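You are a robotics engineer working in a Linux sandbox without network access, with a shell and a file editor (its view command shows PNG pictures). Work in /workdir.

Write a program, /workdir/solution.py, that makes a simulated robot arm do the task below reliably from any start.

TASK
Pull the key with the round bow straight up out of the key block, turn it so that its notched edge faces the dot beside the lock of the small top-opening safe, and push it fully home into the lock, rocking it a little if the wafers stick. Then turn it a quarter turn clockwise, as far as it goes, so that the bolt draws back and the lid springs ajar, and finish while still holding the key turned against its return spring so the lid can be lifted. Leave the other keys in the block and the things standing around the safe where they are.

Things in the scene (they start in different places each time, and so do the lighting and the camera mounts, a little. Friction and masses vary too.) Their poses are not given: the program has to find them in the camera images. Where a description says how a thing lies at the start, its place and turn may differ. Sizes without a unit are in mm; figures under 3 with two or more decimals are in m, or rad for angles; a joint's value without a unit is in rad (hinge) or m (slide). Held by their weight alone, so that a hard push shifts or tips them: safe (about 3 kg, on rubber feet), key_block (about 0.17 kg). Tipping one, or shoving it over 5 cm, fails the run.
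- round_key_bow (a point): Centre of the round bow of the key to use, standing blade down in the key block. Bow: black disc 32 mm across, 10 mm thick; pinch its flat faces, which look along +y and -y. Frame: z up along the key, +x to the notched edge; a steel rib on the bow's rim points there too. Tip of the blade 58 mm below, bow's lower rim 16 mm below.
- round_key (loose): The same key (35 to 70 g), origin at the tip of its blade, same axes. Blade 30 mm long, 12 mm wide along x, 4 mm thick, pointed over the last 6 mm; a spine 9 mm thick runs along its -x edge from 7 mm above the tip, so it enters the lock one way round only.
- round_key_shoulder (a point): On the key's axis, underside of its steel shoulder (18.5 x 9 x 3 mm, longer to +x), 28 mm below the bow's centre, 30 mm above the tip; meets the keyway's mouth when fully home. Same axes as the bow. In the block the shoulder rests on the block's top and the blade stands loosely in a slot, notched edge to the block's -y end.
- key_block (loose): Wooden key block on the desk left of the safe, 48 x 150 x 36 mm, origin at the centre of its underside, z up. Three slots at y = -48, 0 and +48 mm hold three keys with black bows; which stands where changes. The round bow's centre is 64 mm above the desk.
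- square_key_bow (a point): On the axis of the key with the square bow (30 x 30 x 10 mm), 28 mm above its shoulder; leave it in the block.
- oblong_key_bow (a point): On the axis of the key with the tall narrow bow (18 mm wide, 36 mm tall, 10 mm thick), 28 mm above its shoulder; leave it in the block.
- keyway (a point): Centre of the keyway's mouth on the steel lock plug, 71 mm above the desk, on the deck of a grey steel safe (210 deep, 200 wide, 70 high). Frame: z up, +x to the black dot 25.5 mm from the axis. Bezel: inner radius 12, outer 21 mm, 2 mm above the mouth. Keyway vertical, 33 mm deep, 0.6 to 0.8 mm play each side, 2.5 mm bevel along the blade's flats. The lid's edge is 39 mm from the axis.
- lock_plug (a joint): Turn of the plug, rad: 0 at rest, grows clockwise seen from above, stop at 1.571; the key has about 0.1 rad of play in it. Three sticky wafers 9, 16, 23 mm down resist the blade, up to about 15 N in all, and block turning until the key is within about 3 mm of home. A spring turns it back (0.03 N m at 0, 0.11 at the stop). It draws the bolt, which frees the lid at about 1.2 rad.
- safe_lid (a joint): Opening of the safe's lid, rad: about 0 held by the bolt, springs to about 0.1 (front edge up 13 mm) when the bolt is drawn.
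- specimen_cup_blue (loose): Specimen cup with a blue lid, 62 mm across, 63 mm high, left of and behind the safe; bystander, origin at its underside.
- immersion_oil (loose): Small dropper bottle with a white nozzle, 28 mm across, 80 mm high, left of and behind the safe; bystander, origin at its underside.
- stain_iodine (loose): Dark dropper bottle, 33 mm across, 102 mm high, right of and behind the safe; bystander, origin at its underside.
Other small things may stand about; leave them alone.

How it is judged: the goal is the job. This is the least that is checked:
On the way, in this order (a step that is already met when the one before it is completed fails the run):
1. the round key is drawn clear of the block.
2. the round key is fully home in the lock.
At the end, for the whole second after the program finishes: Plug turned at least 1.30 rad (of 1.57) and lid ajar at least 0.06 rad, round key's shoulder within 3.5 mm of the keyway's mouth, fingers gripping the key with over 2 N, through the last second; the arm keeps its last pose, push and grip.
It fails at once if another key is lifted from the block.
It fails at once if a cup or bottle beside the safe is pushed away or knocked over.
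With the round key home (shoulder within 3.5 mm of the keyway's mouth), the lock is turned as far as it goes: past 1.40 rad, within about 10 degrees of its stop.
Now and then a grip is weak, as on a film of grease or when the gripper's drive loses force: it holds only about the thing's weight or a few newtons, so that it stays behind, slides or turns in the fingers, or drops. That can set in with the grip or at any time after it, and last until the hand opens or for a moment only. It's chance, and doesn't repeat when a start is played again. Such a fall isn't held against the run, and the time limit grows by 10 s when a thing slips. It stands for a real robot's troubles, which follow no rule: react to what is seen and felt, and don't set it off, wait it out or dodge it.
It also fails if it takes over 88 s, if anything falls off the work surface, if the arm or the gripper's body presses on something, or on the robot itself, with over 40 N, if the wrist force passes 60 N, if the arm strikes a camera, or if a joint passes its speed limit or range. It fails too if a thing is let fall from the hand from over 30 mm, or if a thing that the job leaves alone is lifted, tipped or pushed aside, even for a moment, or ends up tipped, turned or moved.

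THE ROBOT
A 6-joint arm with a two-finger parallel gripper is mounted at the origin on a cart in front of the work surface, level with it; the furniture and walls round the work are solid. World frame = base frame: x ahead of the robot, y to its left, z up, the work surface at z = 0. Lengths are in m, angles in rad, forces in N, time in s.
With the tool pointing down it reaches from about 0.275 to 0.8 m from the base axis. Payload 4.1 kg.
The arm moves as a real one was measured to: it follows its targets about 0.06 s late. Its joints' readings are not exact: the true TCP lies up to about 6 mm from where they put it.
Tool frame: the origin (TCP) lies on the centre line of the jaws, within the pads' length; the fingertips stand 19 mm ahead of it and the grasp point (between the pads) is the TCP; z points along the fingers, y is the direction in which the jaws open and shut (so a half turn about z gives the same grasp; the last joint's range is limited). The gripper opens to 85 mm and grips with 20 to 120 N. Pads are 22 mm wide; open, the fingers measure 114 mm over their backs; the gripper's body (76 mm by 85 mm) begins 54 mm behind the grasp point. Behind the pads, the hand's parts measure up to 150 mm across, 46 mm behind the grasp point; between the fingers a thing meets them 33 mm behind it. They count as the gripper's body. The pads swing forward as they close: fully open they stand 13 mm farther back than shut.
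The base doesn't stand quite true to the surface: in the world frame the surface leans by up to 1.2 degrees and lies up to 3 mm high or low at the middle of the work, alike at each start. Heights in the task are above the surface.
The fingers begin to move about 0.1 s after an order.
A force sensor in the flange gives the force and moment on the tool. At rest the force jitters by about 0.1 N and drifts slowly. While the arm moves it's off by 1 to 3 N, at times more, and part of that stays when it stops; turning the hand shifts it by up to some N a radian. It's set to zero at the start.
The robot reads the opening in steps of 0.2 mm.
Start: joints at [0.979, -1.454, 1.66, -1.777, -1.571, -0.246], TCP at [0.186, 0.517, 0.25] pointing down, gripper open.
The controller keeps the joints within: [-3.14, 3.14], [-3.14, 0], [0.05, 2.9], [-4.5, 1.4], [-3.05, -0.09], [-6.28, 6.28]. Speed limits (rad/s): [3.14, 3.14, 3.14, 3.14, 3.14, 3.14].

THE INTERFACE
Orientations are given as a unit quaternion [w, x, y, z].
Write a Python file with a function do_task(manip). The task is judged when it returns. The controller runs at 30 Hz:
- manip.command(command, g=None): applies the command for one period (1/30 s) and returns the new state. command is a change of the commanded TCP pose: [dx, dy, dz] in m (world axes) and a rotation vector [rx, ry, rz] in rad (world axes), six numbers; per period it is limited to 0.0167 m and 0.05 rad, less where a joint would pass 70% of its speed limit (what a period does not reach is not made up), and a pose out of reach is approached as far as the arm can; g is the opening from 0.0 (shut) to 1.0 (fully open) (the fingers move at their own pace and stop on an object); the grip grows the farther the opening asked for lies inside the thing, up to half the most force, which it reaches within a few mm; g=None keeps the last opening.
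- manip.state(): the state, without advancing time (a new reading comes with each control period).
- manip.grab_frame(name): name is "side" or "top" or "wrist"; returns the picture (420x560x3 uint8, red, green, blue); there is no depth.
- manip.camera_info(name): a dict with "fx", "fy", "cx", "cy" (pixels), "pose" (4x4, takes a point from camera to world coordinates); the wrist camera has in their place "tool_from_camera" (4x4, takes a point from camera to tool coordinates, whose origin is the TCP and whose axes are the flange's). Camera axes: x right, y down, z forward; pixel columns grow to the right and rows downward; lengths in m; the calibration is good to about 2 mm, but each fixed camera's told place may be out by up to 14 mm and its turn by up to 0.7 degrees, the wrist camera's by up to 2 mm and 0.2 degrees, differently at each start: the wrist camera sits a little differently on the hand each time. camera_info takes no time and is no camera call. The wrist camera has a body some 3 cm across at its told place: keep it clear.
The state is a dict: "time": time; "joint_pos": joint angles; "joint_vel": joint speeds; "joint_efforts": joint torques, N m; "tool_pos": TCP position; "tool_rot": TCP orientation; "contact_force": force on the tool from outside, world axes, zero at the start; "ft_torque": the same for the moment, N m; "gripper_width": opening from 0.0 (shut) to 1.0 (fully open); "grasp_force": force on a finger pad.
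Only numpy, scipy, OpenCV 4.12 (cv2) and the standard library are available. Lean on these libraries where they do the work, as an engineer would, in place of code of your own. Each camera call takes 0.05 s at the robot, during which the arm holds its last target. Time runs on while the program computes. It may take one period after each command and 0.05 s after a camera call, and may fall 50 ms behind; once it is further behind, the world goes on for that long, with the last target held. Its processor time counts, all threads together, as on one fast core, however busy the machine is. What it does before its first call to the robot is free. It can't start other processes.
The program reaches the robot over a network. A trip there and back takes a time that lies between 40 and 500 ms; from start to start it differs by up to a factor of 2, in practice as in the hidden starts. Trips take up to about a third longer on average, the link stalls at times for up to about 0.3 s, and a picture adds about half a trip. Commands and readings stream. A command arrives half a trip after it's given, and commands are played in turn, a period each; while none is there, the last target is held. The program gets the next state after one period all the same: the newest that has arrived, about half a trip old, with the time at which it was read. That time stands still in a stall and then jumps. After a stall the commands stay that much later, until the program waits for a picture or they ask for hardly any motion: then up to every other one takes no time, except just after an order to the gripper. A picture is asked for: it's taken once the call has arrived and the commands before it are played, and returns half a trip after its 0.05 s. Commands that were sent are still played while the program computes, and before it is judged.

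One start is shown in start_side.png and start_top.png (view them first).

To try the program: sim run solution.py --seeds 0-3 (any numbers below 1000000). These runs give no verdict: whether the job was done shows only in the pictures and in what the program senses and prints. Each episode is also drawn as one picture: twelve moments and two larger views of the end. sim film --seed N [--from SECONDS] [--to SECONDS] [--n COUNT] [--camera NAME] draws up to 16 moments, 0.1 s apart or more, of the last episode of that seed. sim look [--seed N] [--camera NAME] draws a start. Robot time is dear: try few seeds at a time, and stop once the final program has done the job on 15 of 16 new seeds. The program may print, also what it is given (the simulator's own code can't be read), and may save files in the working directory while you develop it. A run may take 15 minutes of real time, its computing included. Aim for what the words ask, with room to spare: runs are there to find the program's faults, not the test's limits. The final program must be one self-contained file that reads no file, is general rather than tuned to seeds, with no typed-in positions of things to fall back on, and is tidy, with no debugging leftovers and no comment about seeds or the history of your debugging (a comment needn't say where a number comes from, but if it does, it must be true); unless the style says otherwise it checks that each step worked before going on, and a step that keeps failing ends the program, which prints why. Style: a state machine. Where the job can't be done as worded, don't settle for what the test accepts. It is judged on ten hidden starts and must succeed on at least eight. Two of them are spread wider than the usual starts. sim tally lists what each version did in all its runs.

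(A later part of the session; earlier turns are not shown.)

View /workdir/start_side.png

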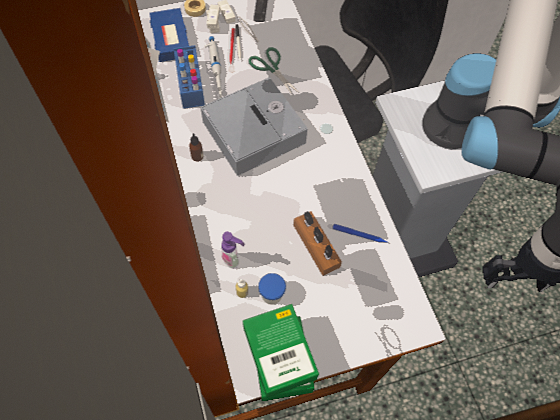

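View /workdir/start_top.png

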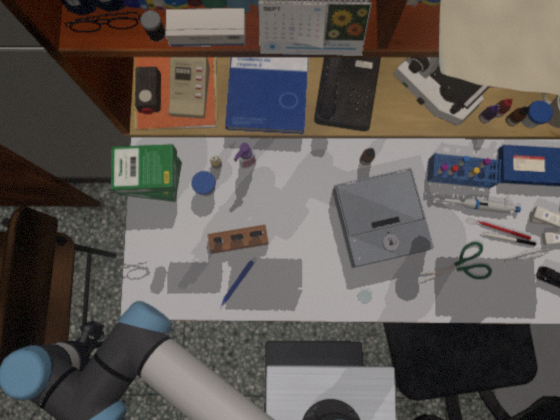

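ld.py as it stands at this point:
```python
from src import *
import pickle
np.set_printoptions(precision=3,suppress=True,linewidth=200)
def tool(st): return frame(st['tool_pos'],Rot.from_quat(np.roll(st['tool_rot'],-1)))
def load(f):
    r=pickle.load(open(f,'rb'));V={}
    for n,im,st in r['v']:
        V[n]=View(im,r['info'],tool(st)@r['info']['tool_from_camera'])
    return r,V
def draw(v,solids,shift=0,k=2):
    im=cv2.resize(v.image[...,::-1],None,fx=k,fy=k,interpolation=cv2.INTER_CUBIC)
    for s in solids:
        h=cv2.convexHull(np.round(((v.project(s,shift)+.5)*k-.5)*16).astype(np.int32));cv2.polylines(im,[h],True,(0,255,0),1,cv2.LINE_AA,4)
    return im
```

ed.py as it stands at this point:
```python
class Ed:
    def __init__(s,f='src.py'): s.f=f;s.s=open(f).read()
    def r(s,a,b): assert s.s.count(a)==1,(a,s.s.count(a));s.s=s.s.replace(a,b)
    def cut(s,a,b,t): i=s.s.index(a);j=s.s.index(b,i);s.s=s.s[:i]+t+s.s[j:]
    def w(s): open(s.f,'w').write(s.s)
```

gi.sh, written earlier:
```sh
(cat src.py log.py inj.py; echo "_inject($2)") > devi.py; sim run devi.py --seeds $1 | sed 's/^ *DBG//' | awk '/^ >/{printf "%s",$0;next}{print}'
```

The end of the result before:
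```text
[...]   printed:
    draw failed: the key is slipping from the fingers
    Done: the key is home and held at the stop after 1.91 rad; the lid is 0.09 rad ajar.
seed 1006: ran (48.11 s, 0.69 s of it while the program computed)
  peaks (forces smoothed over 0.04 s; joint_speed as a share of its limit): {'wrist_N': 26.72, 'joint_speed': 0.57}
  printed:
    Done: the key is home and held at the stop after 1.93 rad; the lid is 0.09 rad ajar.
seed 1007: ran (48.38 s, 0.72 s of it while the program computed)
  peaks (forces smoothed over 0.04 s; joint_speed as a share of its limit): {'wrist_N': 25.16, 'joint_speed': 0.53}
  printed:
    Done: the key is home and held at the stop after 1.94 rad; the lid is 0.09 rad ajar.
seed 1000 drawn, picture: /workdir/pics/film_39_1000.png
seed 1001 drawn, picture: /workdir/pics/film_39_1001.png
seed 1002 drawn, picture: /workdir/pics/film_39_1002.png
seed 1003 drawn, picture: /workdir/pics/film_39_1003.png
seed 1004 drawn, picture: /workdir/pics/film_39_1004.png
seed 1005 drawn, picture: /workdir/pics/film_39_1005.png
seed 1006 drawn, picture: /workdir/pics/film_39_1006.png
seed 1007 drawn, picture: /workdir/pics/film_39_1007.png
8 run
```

```bash
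cd /workdir; sim run solution.py --seeds 1008-1015; python3 - <<'E'
import cv2,glob,numpy as np
im=[cv2.imread(glob.glob(f'pics/film_*_{s}.png')[0]) for s in range(1000,1016)]
w=[cv2.resize(i[675:,:600],(480,360)) for i in im]
cv2.imwrite('m.png',np.vstack([np.hstack(w[i:i+4]) for i in range(0,16,4)]))
w=[cv2.resize(np.hstack([i[:225,70:230],i[450:675,970:1130]]),None,fx=1.5,fy=1.5) for i in im]
cv2.imwrite('m2.png',np.vstack([np.hstack(w[i:i+4]) for i in range(0,16,4)]))
E
sim tally | tail -30
```

View /workdir/m.png

View /workdir/m2.png

```text
seed 1008: ran (42.58 s, 0.69 s of it while the program computed)
  peaks (forces smoothed over 0.04 s; joint_speed as a share of its limit): {'wrist_N': 21.15, 'joint_speed': 0.52}
  printed:
    Done: the key is home and held at the stop after 1.91 rad; the lid is 0.10 rad ajar.
seed 1009: ran (44.07 s, 0.68 s of it while the program computed)
  peaks (forces smoothed over 0.04 s; joint_speed as a share of its limit): {'wrist_N': 28.12, 'joint_speed': 0.56}
  printed:
    Done: the key is home and held at the stop after 1.93 rad; the lid is 0.10 rad ajar.
seed 1010: ran (42.22 s, 0.68 s of it while the program computed)
  peaks (forces smoothed over 0.04 s; joint_speed as a share of its limit): {'wrist_N': 28.46, 'joint_speed': 0.58}
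  printed:
    Done: the key is home and held at the stop after 1.91 rad; the lid is 0.12 rad ajar.
seed 1011: ran (40.82 s, 0.76 s of it while the program computed)
  peaks (forces smoothed over 0.04 s; joint_speed as a share of its limit): {'wrist_N': 22.62, 'joint_speed': 0.51}
  printed:
    Done: the key is home and held at the stop after 1.89 rad; the lid is 0.09 rad ajar.
seed 1012: ran (37.97 s, 0.71 s of it while the program computed)
  peaks (forces smoothed over 0.04 s; joint_speed as a share of its limit): {'wrist_N': 4.58, 'joint_speed': 0.41}
  printed:
    draw failed: the key is slipping from the fingers
    grasp failed: the key stands the other way round
    grasp failed: the key stands the other way round
    grasp failed: the arm did not reach its target
    Giving up, grasp keeps failing: the arm did not reach its target
seed 1013: ran (46.39 s, 0.64 s of it while the program computed)
  peaks (forces smoothed over 0.04 s; joint_speed as a share of its limit): {'wrist_N': 28.77, 'joint_speed': 0.56}
  printed:
    Done: the key is home and held at the stop after 1.93 rad; the lid is 0.10 rad ajar.
seed 1014: ran (45.37 s, 0.69 s of it while the program computed)
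  peaks (forces smoothed over 0.04 s; joint_speed as a share of its limit): {'wrist_N': 24.09, 'joint_speed': 0.58}
  printed:
    Done: the key is home and held at the stop after 1.98 rad; the lid is 0.11 rad ajar.
seed 1015: ran (46.3 s, 0.67 s of it while the program computed)
  peaks (forces smoothed over 0.04 s; joint_speed as a share of its limit): {'wrist_N': 26.19, 'joint_speed': 0.55}
  printed:
    Done: the key is home and held at the stop after 1.94 rad; the lid is 0.10 rad ajar.
seed 1008 drawn, picture: /workdir/pics/film_47_1008.png
seed 1009 drawn, picture: /workdir/pics/film_47_1009.png
seed 1010 drawn, picture: /workdir/pics/film_47_1010.png
seed 1011 drawn, picture: /workdir/pics/film_47_1011.png
seed 1012 drawn, picture: /workdir/pics/film_47_1012.png
seed 1013 drawn, picture: /workdir/pics/film_47_1013.png
seed 1014 drawn, picture: /workdir/pics/film_47_1014.png
seed 1015 drawn, picture: /workdir/pics/film_47_1015.png
8 run
versions 1-6: 15 runs
version 7, dev.py: 6 runs, on seeds 7-12; peak wrist force 29 N, highest fall 0 mm, largest shift of a thing to be left alone 0 mm
version 8, devi.py: 1 runs, on seeds 13; peak wrist force 25 N, highest fall 0 mm, largest shift of a thing to be left alone 0 mm
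version 9, devi.py: 1 runs, on seeds 14; peak wrist force 24 N, highest fall 0 mm, largest shift of a thing to be left alone 0 mm
version 10, devi.py: 1 runs, on seeds 15; peak wrist force 27 N, highest fall 0 mm, largest shift of a thing to be left alone 0 mm
version 11, devi.py: 1 runs, on seeds 205; peak wrist force 23 N, highest fall 0 mm, largest shift of a thing to be left alone 0 mm
version 12, devi.py: 1 runs, on seeds 146; peak wrist force 23 N, highest fall 0 mm, largest shift of a thing to be left alone 0 mm
version 13, devi.py: 1 runs, on seeds 190; peak wrist force 24 N, highest fall 0 mm, largest shift of a thing to be left alone 0 mm
version 14, dev.py: 1 runs, on seeds 136; peak wrist force 22 N, highest fall 0 mm, largest shift of a thing to be left alone 0 mm
version 15, devi.py: 1 runs, on seeds 205; peak wrist force 24 N, highest fall 0 mm, largest shift of a thing to be left alone 0 mm
version 16, devi.py: 1 runs, on seeds 196; peak wrist force 30 N, highest fall 0 mm, largest shift of a thing to be left alone 0 mm
version 17, devi.py: 1 runs, on seeds 186; peak wrist force 4 N, highest fall 82 mm, largest shift of a thing to be left alone 0 mm
version 18, solution.py as it stands: 16 runs, on seeds 1000-1015; peak wrist force 29 N, highest fall 0 mm, largest shift of a thing to be left alone 0 mm
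```

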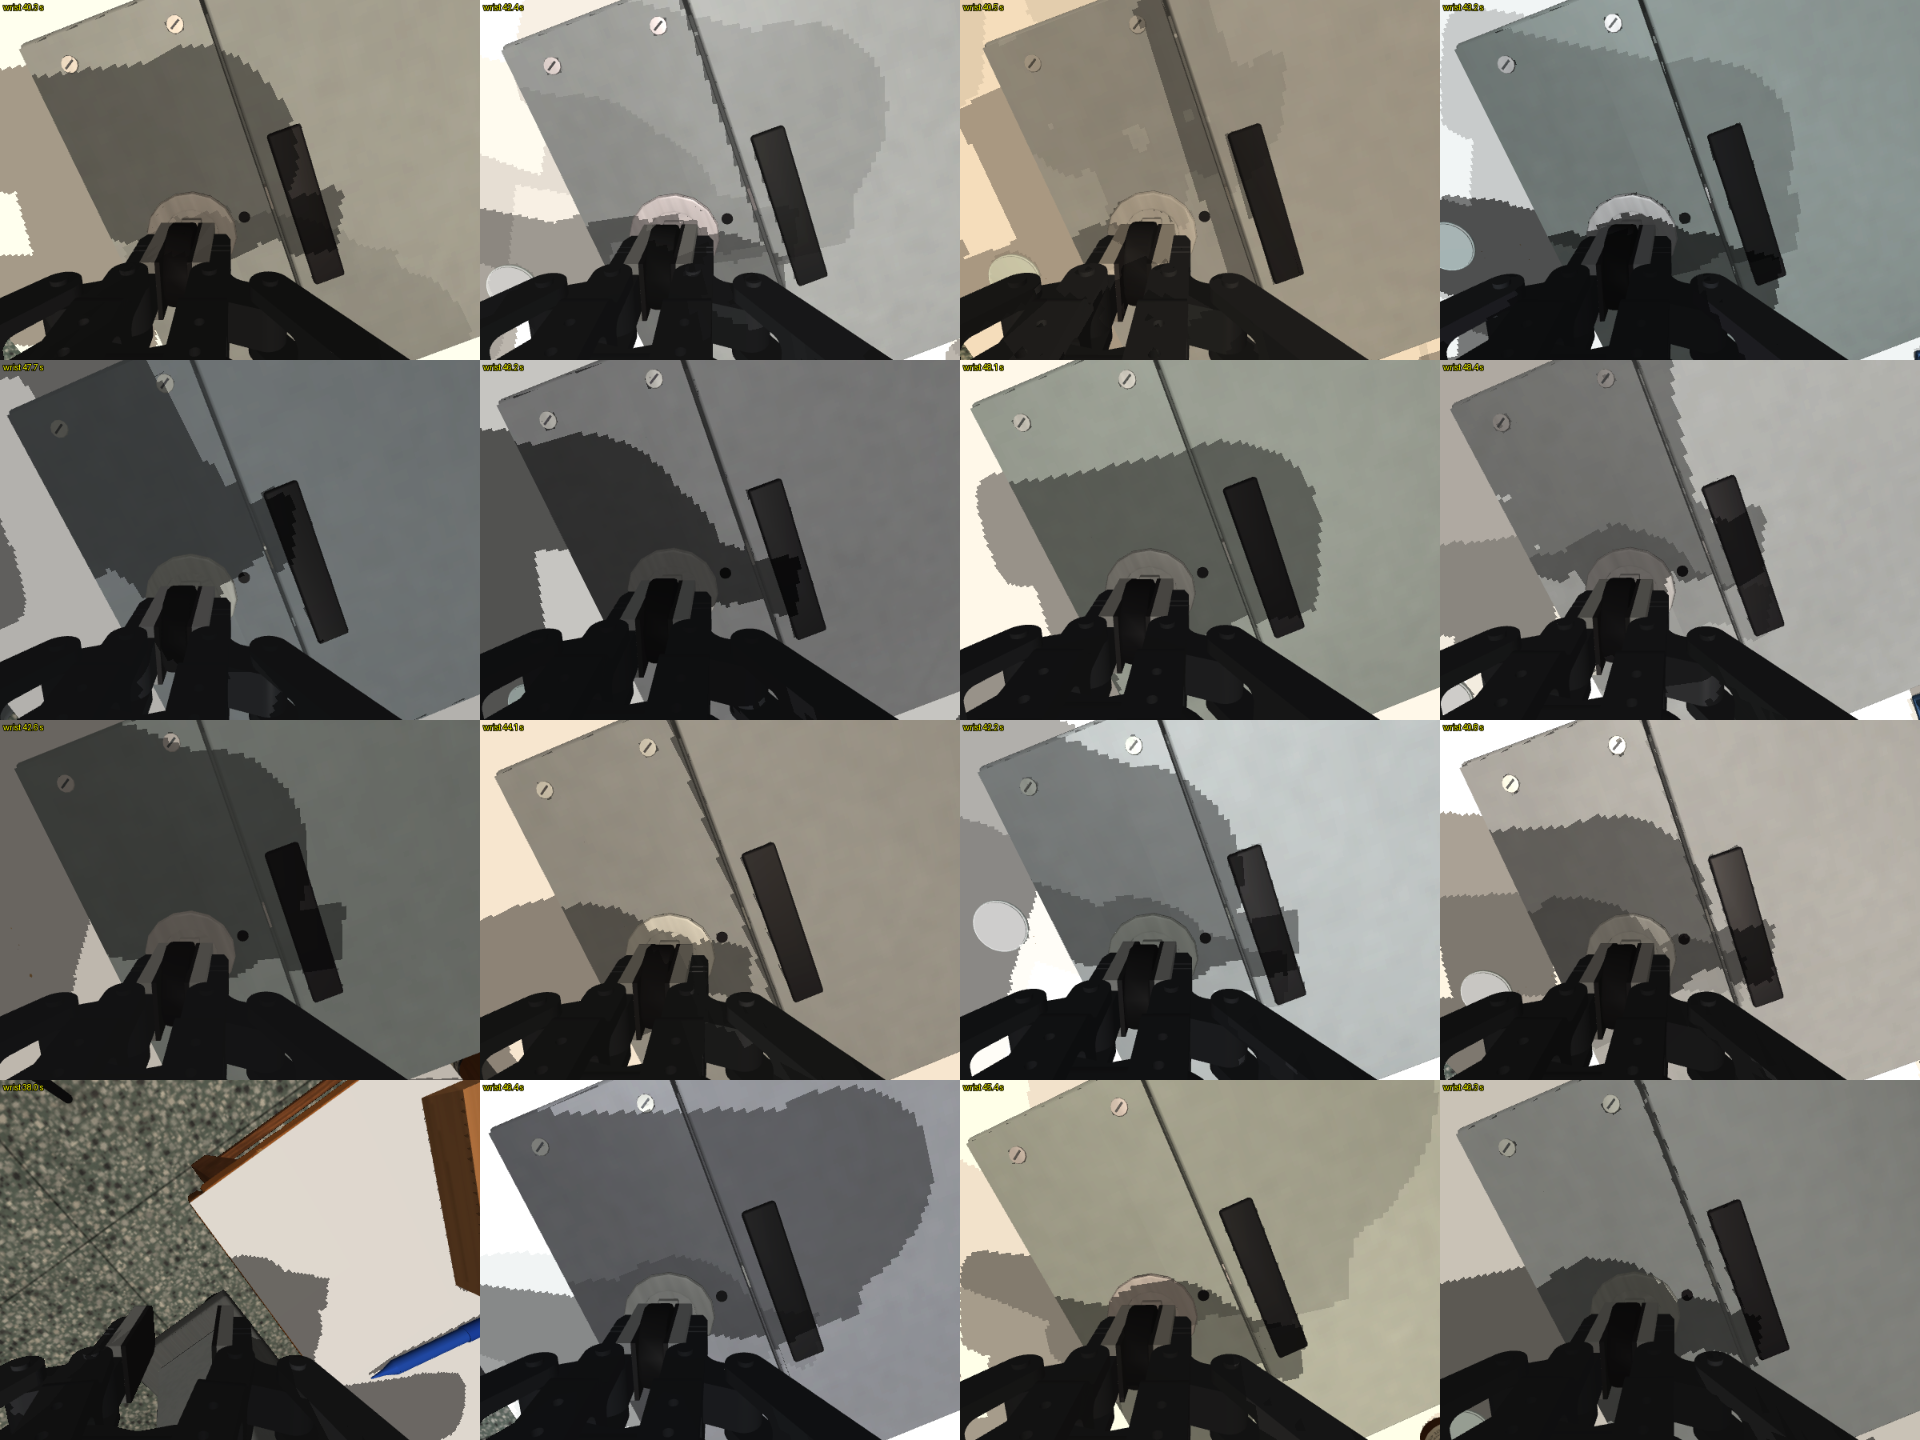

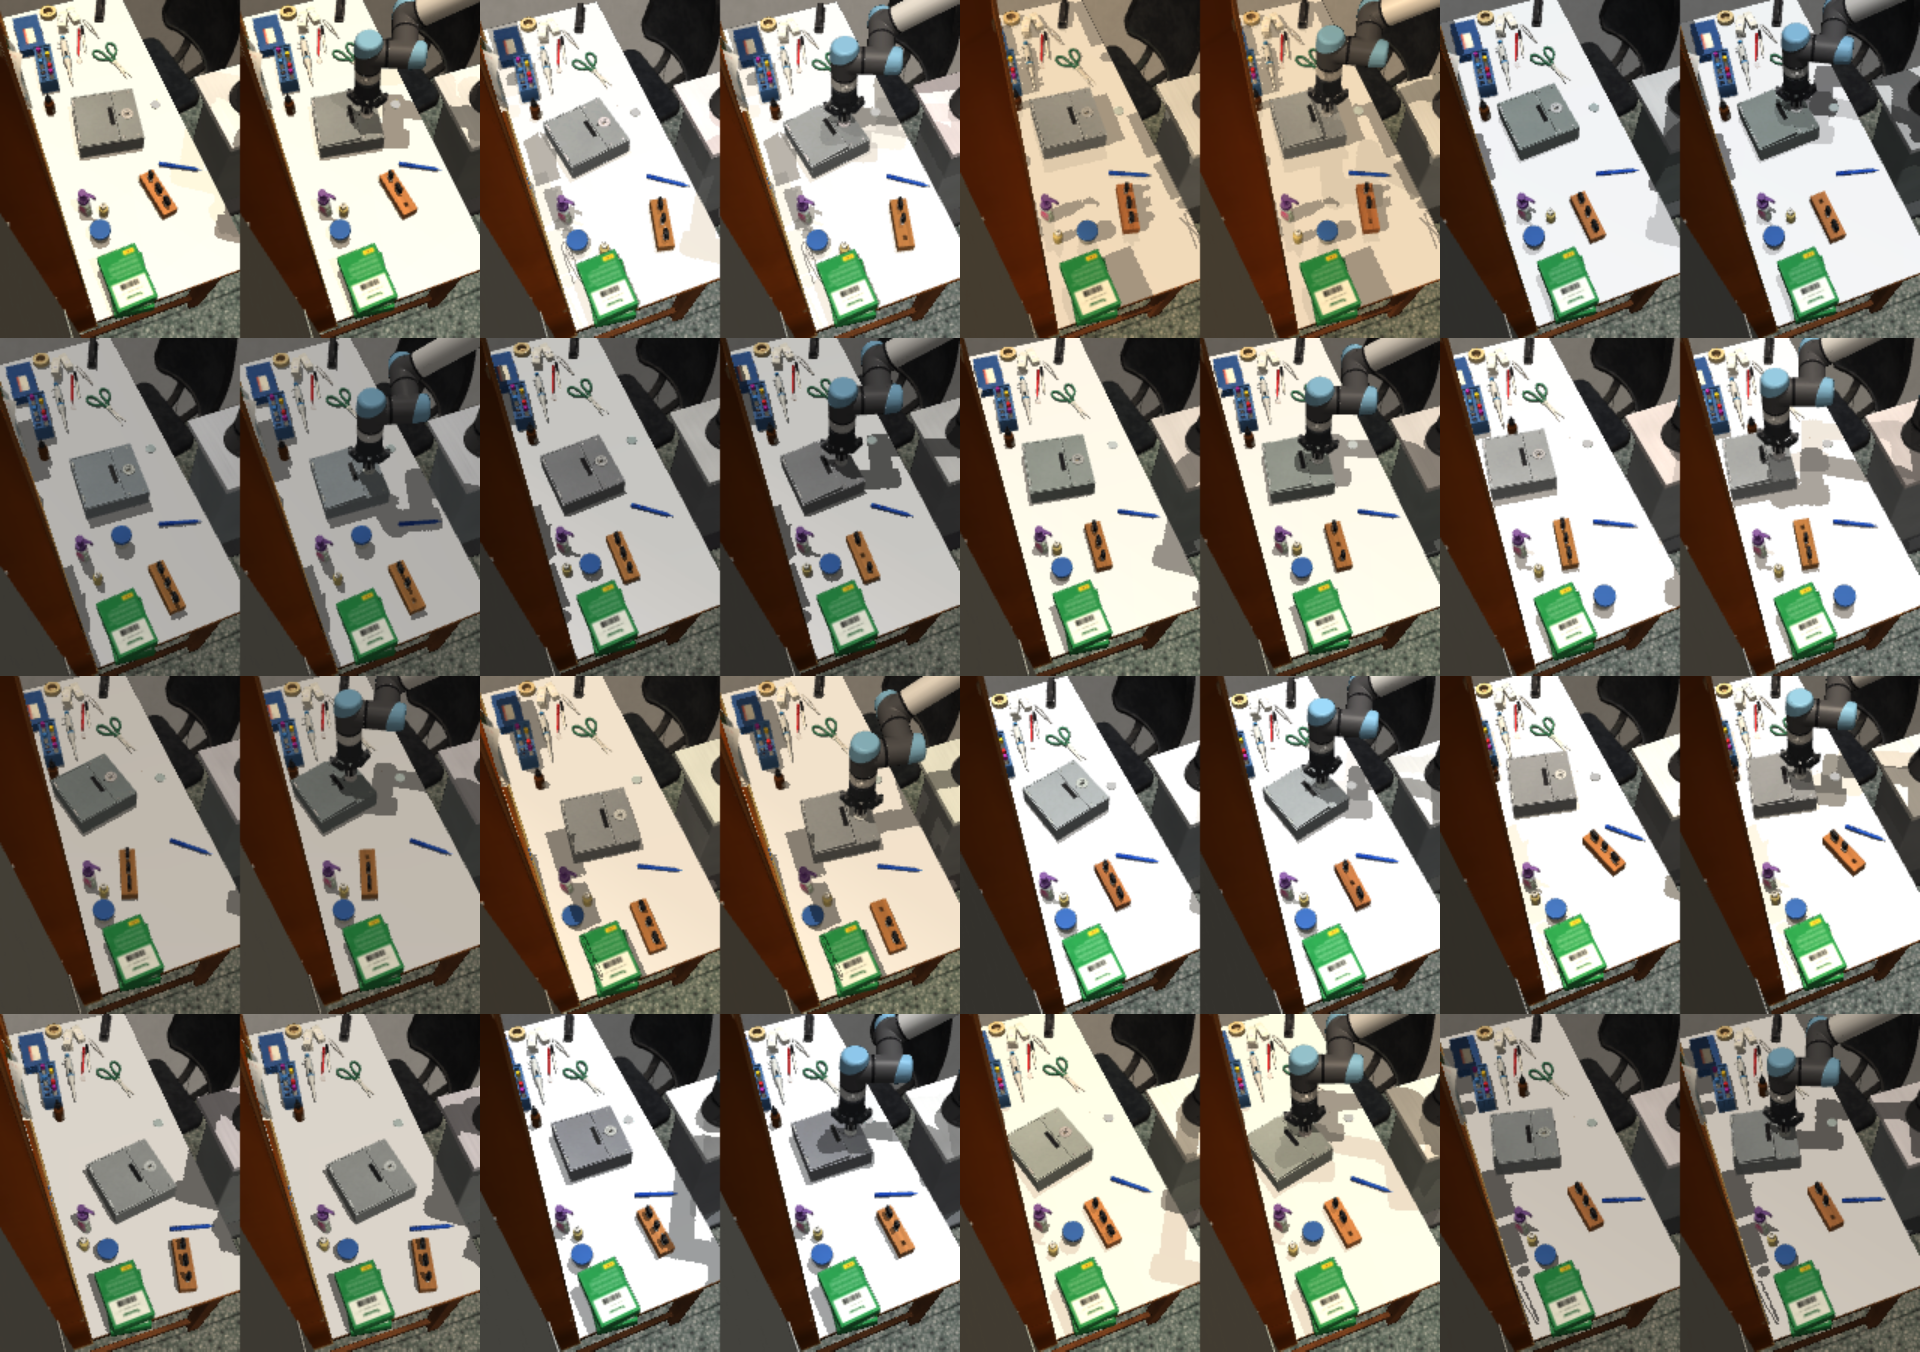

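```bash
cd /workdir; f=$(sim film --seed 1012 --from 17 --to 32 --camera wrist --n 16 | cut -d' ' -f2); cp $f m.png;  f=$(sim film --seed 1012 --from 16.3 --to 23 --camera wrist --n 4 | cut -d' ' -f2); cp $f m2.png
```

View /workdir/m.png

View /workdir/m2.png

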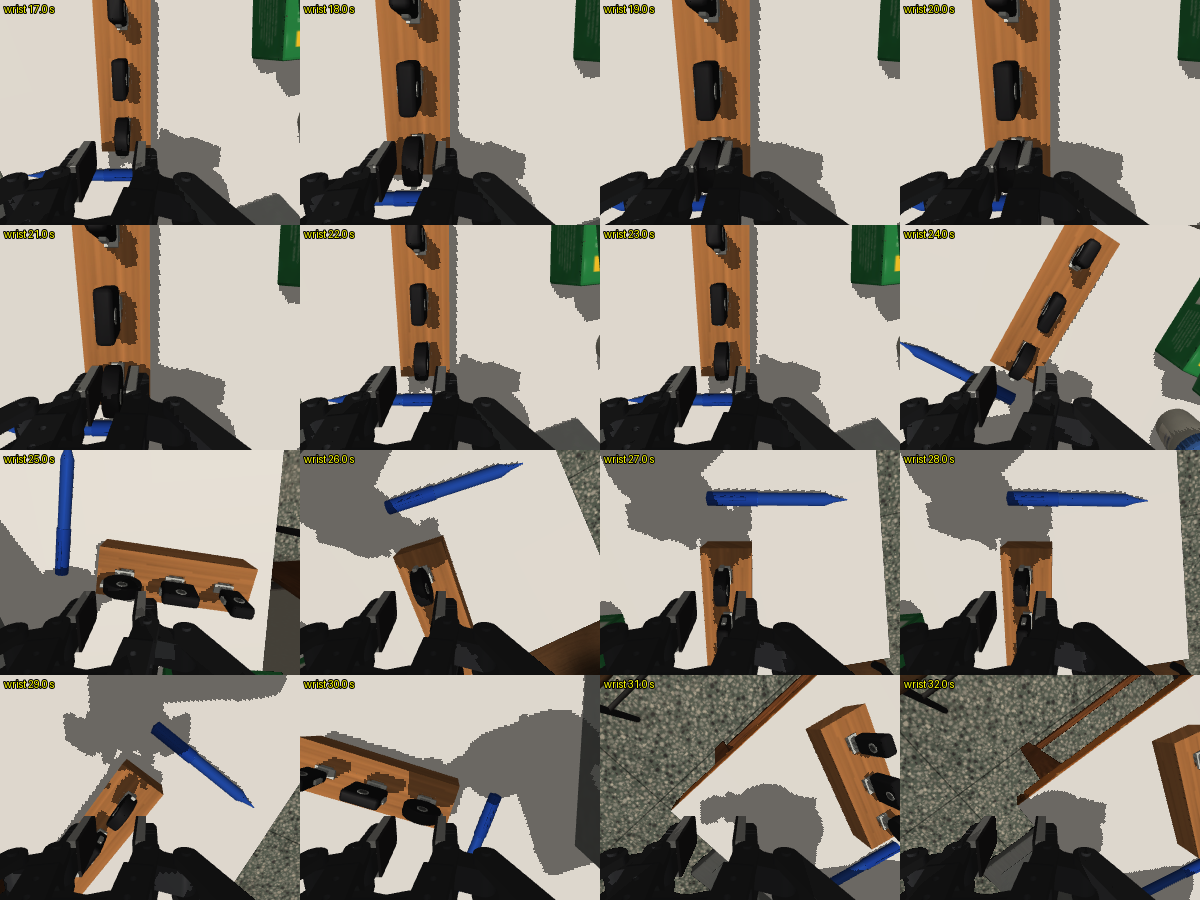

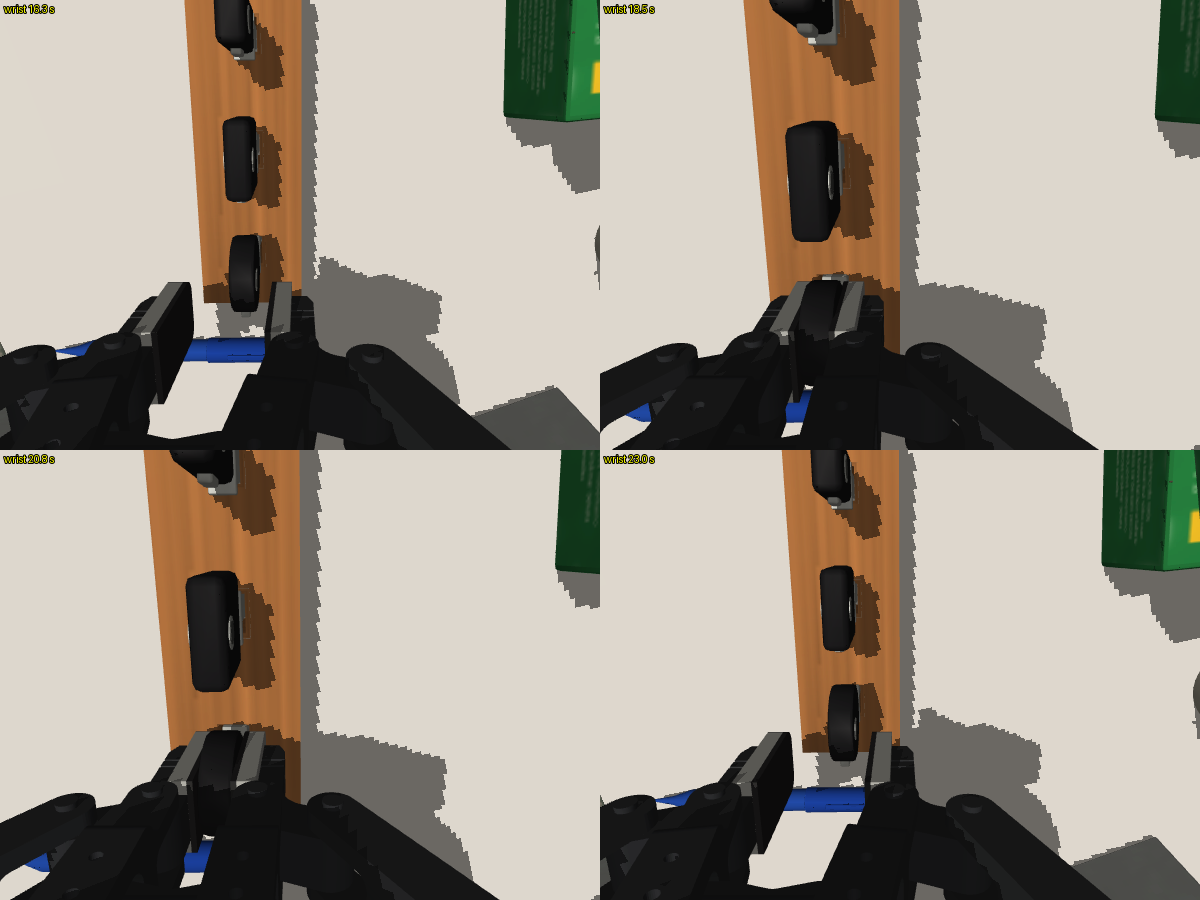

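```bash
cd /workdir; cat > t11.py <<'E'
from ld import *
import glob,src
src.print=lambda *a:None
for f in sorted(glob.glob('d/r*.pkl')):
    r,V=load(f);top=View(V[0].image,r['top'],r['top']['pose']);L,sh=locate_lock([V[2],V[3]],find_lock(V[1],spot_lock(top)))
    for i in (4,5,6): V[i].pose=V[i].pose@frame(sh)
    B=locate_block(V[5],V[4],spot_block(top));K=find_round_key(V[4],B)
    if '86494' in f: K=K@frame(0,spin(np.pi))
    v=V[6];K=locate_bow(v,K)
    P=np.array([[(-17,y,z) for z in range(0,6)] for y in np.arange(-5,5.1,1)])*MM
    print(f,sample(v.image.mean(axis=2,dtype=np.float32),v.project(place(K,P))).mean(1).round())
E
python3 t11.py
```

```text
d/r10156.pkl [51. 43. 24. 18. 19. 19. 19. 20. 21. 18. 24.]
d/r13997.pkl [46. 38. 28. 27. 26. 24. 24. 24. 24. 25. 32.]
d/r26524.pkl [55. 41. 34. 30. 30. 30. 29. 29. 29. 29. 34.]
d/r29957.pkl [51. 37. 23. 21. 21. 21. 19. 20. 20. 20. 24.]
d/r34882.pkl [79. 61. 33. 23. 22. 28. 28. 27. 27. 29. 40.]
d/r35551.pkl [51. 37. 22. 18. 17. 18. 17. 17. 17. 17. 22.]
d/r36112.pkl [59. 50. 42. 38. 38. 38. 38. 38. 38. 38. 42.]
d/r49318.pkl [97. 84. 54. 40. 38. 35. 36. 35. 35. 35. 42.]
d/r56120.pkl [42. 40. 29. 22. 22. 23. 22. 23. 24. 24. 29.]
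d/r57696.pkl [36. 30. 19. 16. 16. 16. 14. 16. 16. 15. 20.]
d/r61639.pkl [47. 37. 27. 22. 22. 20. 22. 22. 23. 23. 26.]
d/r63988.pkl [48. 45. 29. 23. 22. 22. 22. 29. 31. 32. 38.]
d/r66423.pkl [63. 53. 32. 21. 23. 24. 21. 20. 20. 20. 23.]
d/r66966.pkl [95. 72. 52. 49. 45. 42. 43. 37. 34. 34. 37.]
d/r81209.pkl [81. 70. 54. 46. 45. 46. 46. 46. 47. 47. 52.]
d/r82286.pkl [83. 66. 32. 24. 20. 19. 19. 18. 18. 20. 28.]
d/r85422.pkl [36. 31. 19. 15. 13. 12. 11. 12. 13. 14. 17.]
d/r86494.pkl [ 74.  71.  58.  90. 117. 118. 109.  53.  47.  47.  56.]
d/r89720.pkl [81. 69. 38. 29. 29. 32. 30. 30. 28. 27. 44.]
d/r92613.pkl [53. 46. 35. 31. 31. 30. 31. 30. 30. 29. 34.]
d/r96770.pkl [56. 51. 30. 23. 21. 22. 22. 23. 23. 24. 30.]
d/r99336.pkl [49. 38. 24. 20. 18. 17. 18. 18. 18. 17. 22.]
```

```bash
cd /workdir; python3 - <<'E'
from ed import Ed
e=Ed()
e.r('for y in (-4, 0, 4)]','for y in (-3, 0, 3)]')
e.r('(middle - min(left, right)))','(middle - max(left, right)))')
e.r('middle - min(left, right) > 0.35','middle - max(left, right) > 0.25')
e.r('''            self.bow = self.bow @ frame(0, spin(np.pi))
''','''            # Always swinging round by the same side keeps the last joint from winding up.
            arm.move(frame(arm.target[:3, 3], turn_of(self.block) * HAND))
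            self.bow = self.bow @ frame(0, spin(np.pi))
''')
e.w()
E
grep -v '"DBG' src.py > solution.py; sh gi.sh 1012 "'draw',0.3,99,9.97); _f=find_round_key; find_round_key=(lambda v,b:_f(v,b)@frame(0,spin(np.pi))"
```

```text
seed 1012: ran (61.19 s, 0.84 s of it while the program computed)
  peaks (forces smoothed over 0.04 s; joint_speed as a share of its limit): {'wrist_N': 29.15, 'joint_speed': 0.52}
  printed:
 > survey 0.0 > measure_lock 0.0 lock [430.157 108.774  75.865] [-0.002 -0.011  1.   ] [2.741 0.786 0.   ] [0.082 0.055 0.072 0.091 0.065 0.016]
 > measure_keys 9.4 block [433.044 423.994  42.87 ] [-0.004 -0.003  1.   ] [ 0.777 -0.185 -0.472] 1.0
 keys (0, 1, 2) [0.23  0.105]
 > grasp 14.9 bow [ 0.135 -0.724  0.   ] 0.98
 rib 0.63
    grasp failed: the key stands the other way round
 > grasp 21.6 bow [ 0.423  0.213 -0.   ] 0.9
 rib -0.18
 > draw 27.0 slide 31.5
    draw failed: the key is slipping from the fingers
 > put_back 29.1 slide 0.0
 > grasp 29.8 bow [0.024 0.48  0.   ] 0.88
 rib -0.13
 > draw 34.1 slide 0.0
 inhand [0.383 0.5   0.002]
 > carry 36.3 > approach 39.2 slide -0.2
 > insert 41.6 home [32.338 31.454] [-7.519 -1.042 22.363 -0.257  2.157 -0.005] [-1.162  0.235  0.004]
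 slide 0.0
 > turn 54.0 > find_stop 56.5 > confirm 59.0 lid 0.9012345679012346
 end [ 1.916  0.104 31.009] [ 3.251 -1.147  7.74   0.005 -1.141  0.435] 61.67650759220123
 slide 0.0
    Done: the key is home and held at the stop after 1.92 rad; the lid is 0.10 rad ajar.
    log 66812
seed 1012 drawn, picture: /workdir/pics/film_48_1012.png
1 run
```

```bash
cd /workdir; grep -c DBG solution.py; sim run solution.py --seeds 2000-2007 | grep -v -e drawn -e printed; sim run solution.py --seeds 2008-2015 | grep -v -e drawn -e printed; python3 - <<'E'
import cv2,glob,numpy as np
im=[cv2.imread(glob.glob(f'pics/film_*_{s}.png')[0]) for s in range(2000,2016)]
w=[cv2.resize(i[675:],(640,240)) for i in im]+[np.zeros((240,640,3),np.uint8)]*2
cv2.imwrite('m.png',np.vstack([np.hstack(w[i:i+3]) for i in range(0,18,3)]))
E
sim tally | tail -3
```

View /workdir/m.png

```text
0
seed 2000: ran (40.86 s, 0.69 s of it while the program computed)
  peaks (forces smoothed over 0.04 s; joint_speed as a share of its limit): {'wrist_N': 21.57, 'joint_speed': 0.53}
    Done: the key is home and held at the stop after 1.94 rad; the lid is 0.10 rad ajar.
seed 2001: ran (41.81 s, 0.71 s of it while the program computed)
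  peaks (forces smoothed over 0.04 s; joint_speed as a share of its limit): {'wrist_N': 22.26, 'joint_speed': 0.56}
    Done: the key is home and held at the stop after 1.89 rad; the lid is 0.10 rad ajar.
seed 2002: ran (44.76 s, 0.71 s of it while the program computed)
  peaks (forces smoothed over 0.04 s; joint_speed as a share of its limit): {'wrist_N': 25.6, 'joint_speed': 0.5}
    Done: the key is home and held at the stop after 1.92 rad; the lid is 0.09 rad ajar.
seed 2003: ran (40.81 s, 0.71 s of it while the program computed)
  peaks (forces smoothed over 0.04 s; joint_speed as a share of its limit): {'wrist_N': 22.34, 'joint_speed': 0.5}
    Done: the key is home and held at the stop after 1.90 rad; the lid is 0.09 rad ajar.
seed 2004: ran (45.98 s, 0.68 s of it while the program computed)
  peaks (forces smoothed over 0.04 s; joint_speed as a share of its limit): {'wrist_N': 27.92, 'joint_speed': 0.56}
    Done: the key is home and held at the stop after 1.93 rad; the lid is 0.10 rad ajar.
seed 2005: ran (39.88 s, 0.72 s of it while the program computed)
  peaks (forces smoothed over 0.04 s; joint_speed as a share of its limit): {'wrist_N': 22.57, 'joint_speed': 0.6}
    Done: the key is home and held at the stop after 1.90 rad; the lid is 0.09 rad ajar.
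seed 2006: ran (41.96 s, 0.72 s of it while the program computed)
  peaks (forces smoothed over 0.04 s; joint_speed as a share of its limit): {'wrist_N': 22.03, 'joint_speed': 0.56}
    Done: the key is home and held at the stop after 1.90 rad; the lid is 0.11 rad ajar.
seed 2007: ran (45.6 s, 0.68 s of it while the program computed)
  peaks (forces smoothed over 0.04 s; joint_speed as a share of its limit): {'wrist_N': 25.74, 'joint_speed': 0.55}
    Done: the key is home and held at the stop after 1.93 rad; the lid is 0.09 rad ajar.
8 run
seed 2008: ran (44.07 s, 0.73 s of it while the program computed)
  peaks (forces smoothed over 0.04 s; joint_speed as a share of its limit): {'wrist_N': 23.79, 'joint_speed': 0.56}
    Done: the key is home and held at the stop after 1.92 rad; the lid is 0.09 rad ajar.
seed 2009: ran (51.43 s, 0.71 s of it while the program computed)
  peaks (forces smoothed over 0.04 s; joint_speed as a share of its limit): {'wrist_N': 26.37, 'joint_speed': 0.55}
    insert failed: the key slipped in the fingers
    Done: the key is home and held at the stop after 1.92 rad; the lid is 0.10 rad ajar.
seed 2010: ran (43.1 s, 0.73 s of it while the program computed)
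  peaks (forces smoothed over 0.04 s; joint_speed as a share of its limit): {'wrist_N': 23.89, 'joint_speed': 0.55}
    Done: the key is home and held at the stop after 1.91 rad; the lid is 0.10 rad ajar.
seed 2011: ran (45.56 s, 0.73 s of it while the program computed)
  peaks (forces smoothed over 0.04 s; joint_speed as a share of its limit): {'wrist_N': 26.3, 'joint_speed': 0.5}
    Done: the key is home and held at the stop after 1.94 rad; the lid is 0.10 rad ajar.
seed 2012: ran (44.68 s, 0.7 s of it while the program computed)
  peaks (forces smoothed over 0.04 s; joint_speed as a share of its limit): {'wrist_N': 24.3, 'joint_speed': 0.55}
    Done: the key is home and held at the stop after 1.94 rad; the lid is 0.10 rad ajar.
seed 2013: ran (42.39 s, 0.72 s of it while the program computed)
  peaks (forces smoothed over 0.04 s; joint_speed as a share of its limit): {'wrist_N': 22.09, 'joint_speed': 0.57}
    Done: the key is home and held at the stop after 1.92 rad; the lid is 0.10 rad ajar.
seed 2014: ran (44.43 s, 0.71 s of it while the program computed)
  peaks (forces smoothed over 0.04 s; joint_speed as a share of its limit): {'wrist_N': 23.93, 'joint_speed': 0.58}
    Done: the key is home and held at the stop after 1.93 rad; the lid is 0.09 rad ajar.
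seed 2015: ran (40.44 s, 0.72 s of it while the program computed)
  peaks (forces smoothed over 0.04 s; joint_speed as a share of its limit): {'wrist_N': 21.06, 'joint_speed': 0.58}
    Done: the key is home and held at the stop after 1.90 rad; the lid is 0.10 rad ajar.
8 run
version 18, solution.py: 16 runs, on seeds 1000-1015; peak wrist force 29 N, highest fall 0 mm, largest shift of a thing to be left alone 0 mm
version 19, devi.py: 1 runs, on seeds 1012; peak wrist force 29 N, highest fall 0 mm, largest shift of a thing to be left alone 0 mm
version 20, solution.py as it stands: 16 runs, on seeds 2000-2015; peak wrist force 28 N, highest fall 0 mm, largest shift of a thing to be left alone 0 mm
```

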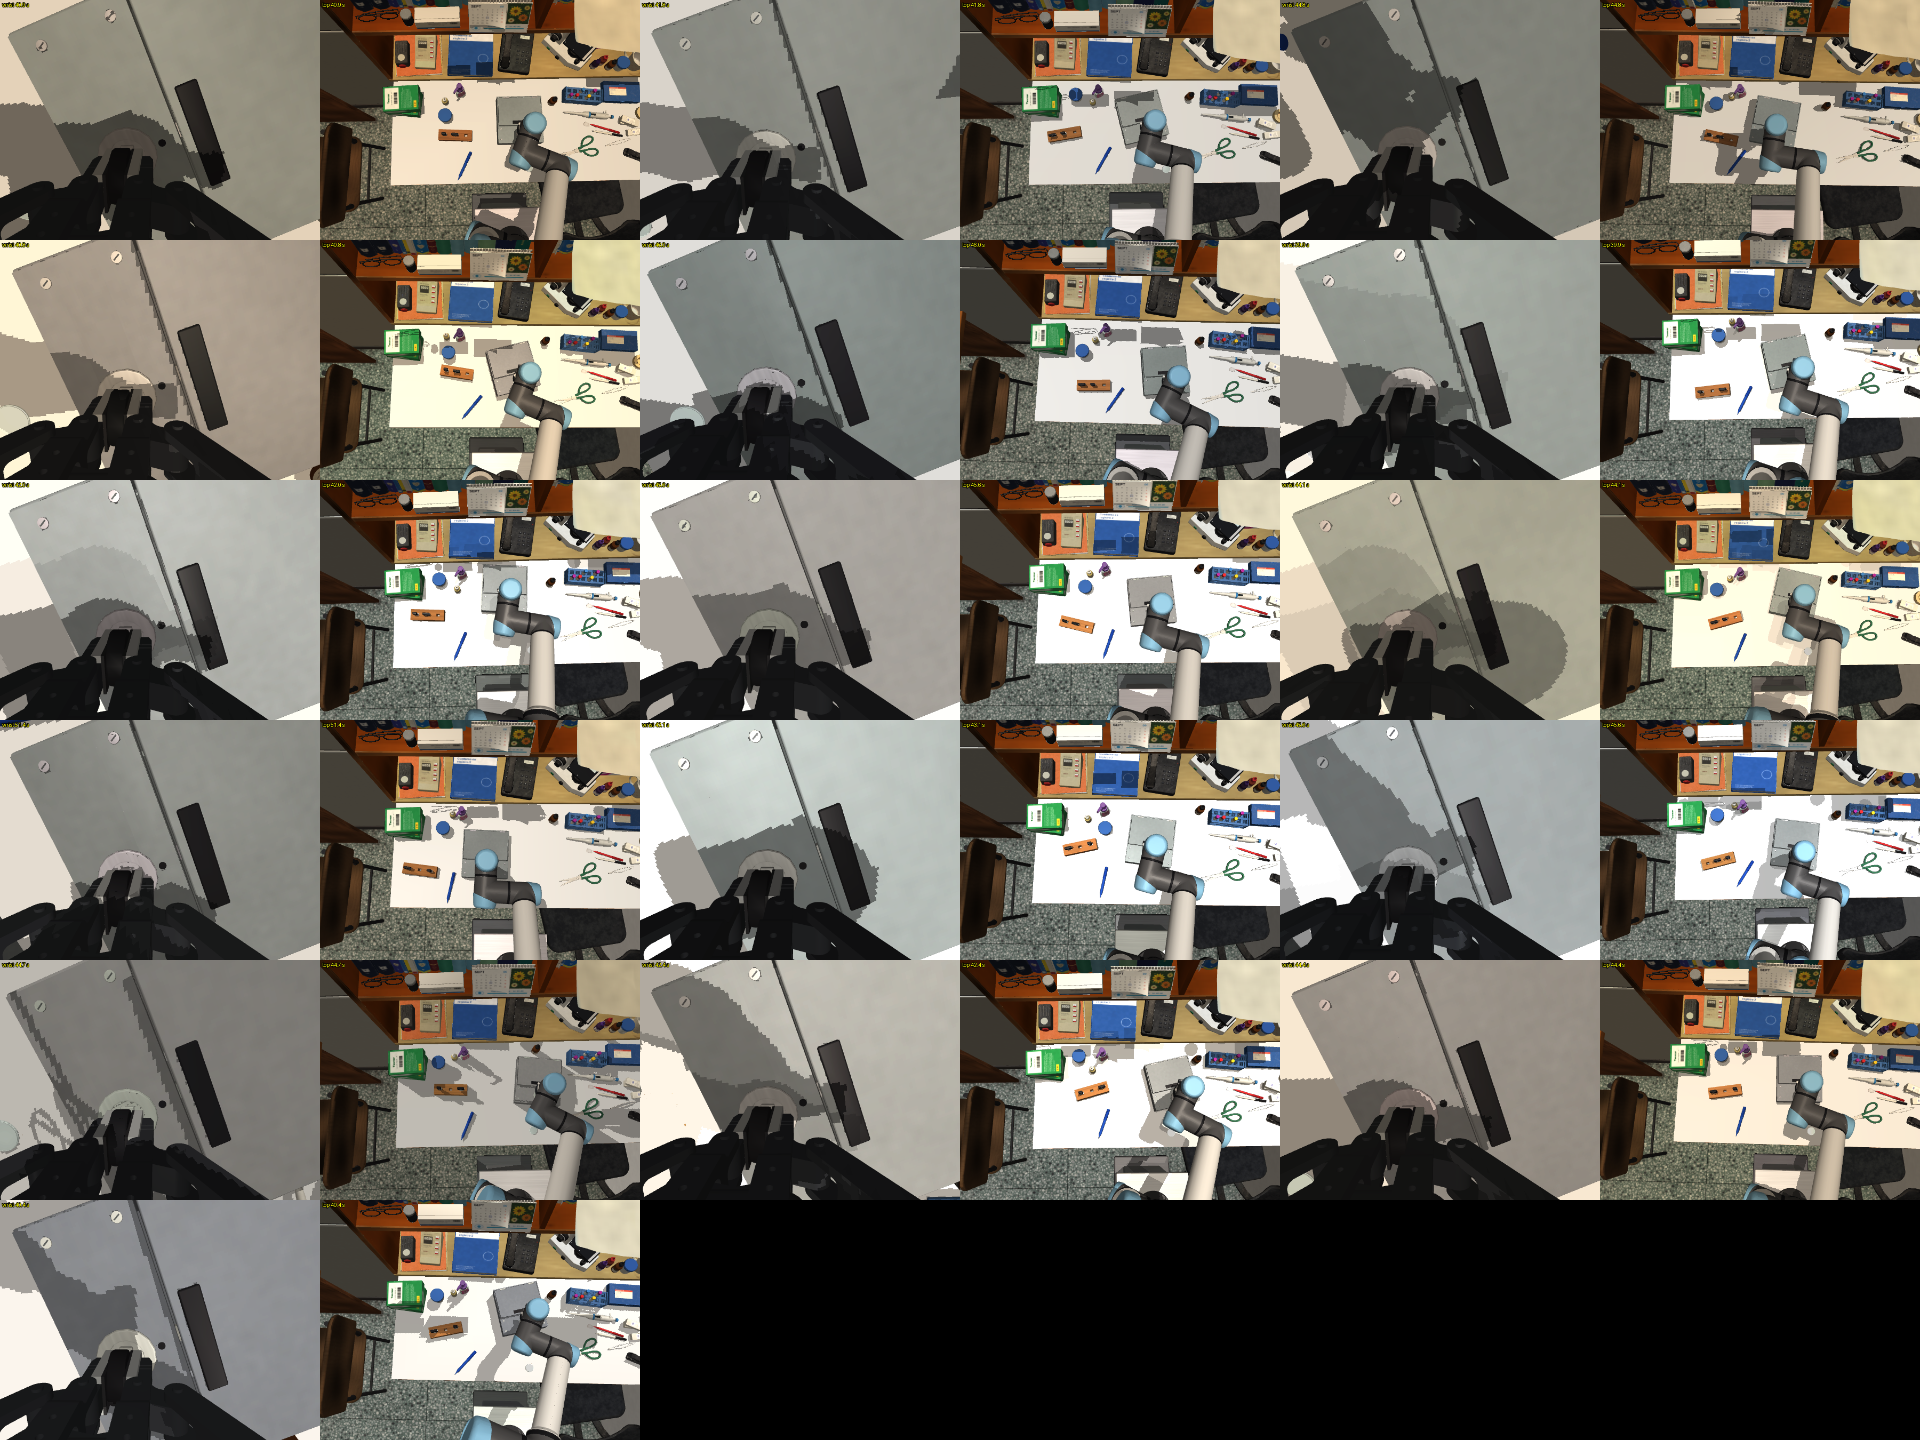

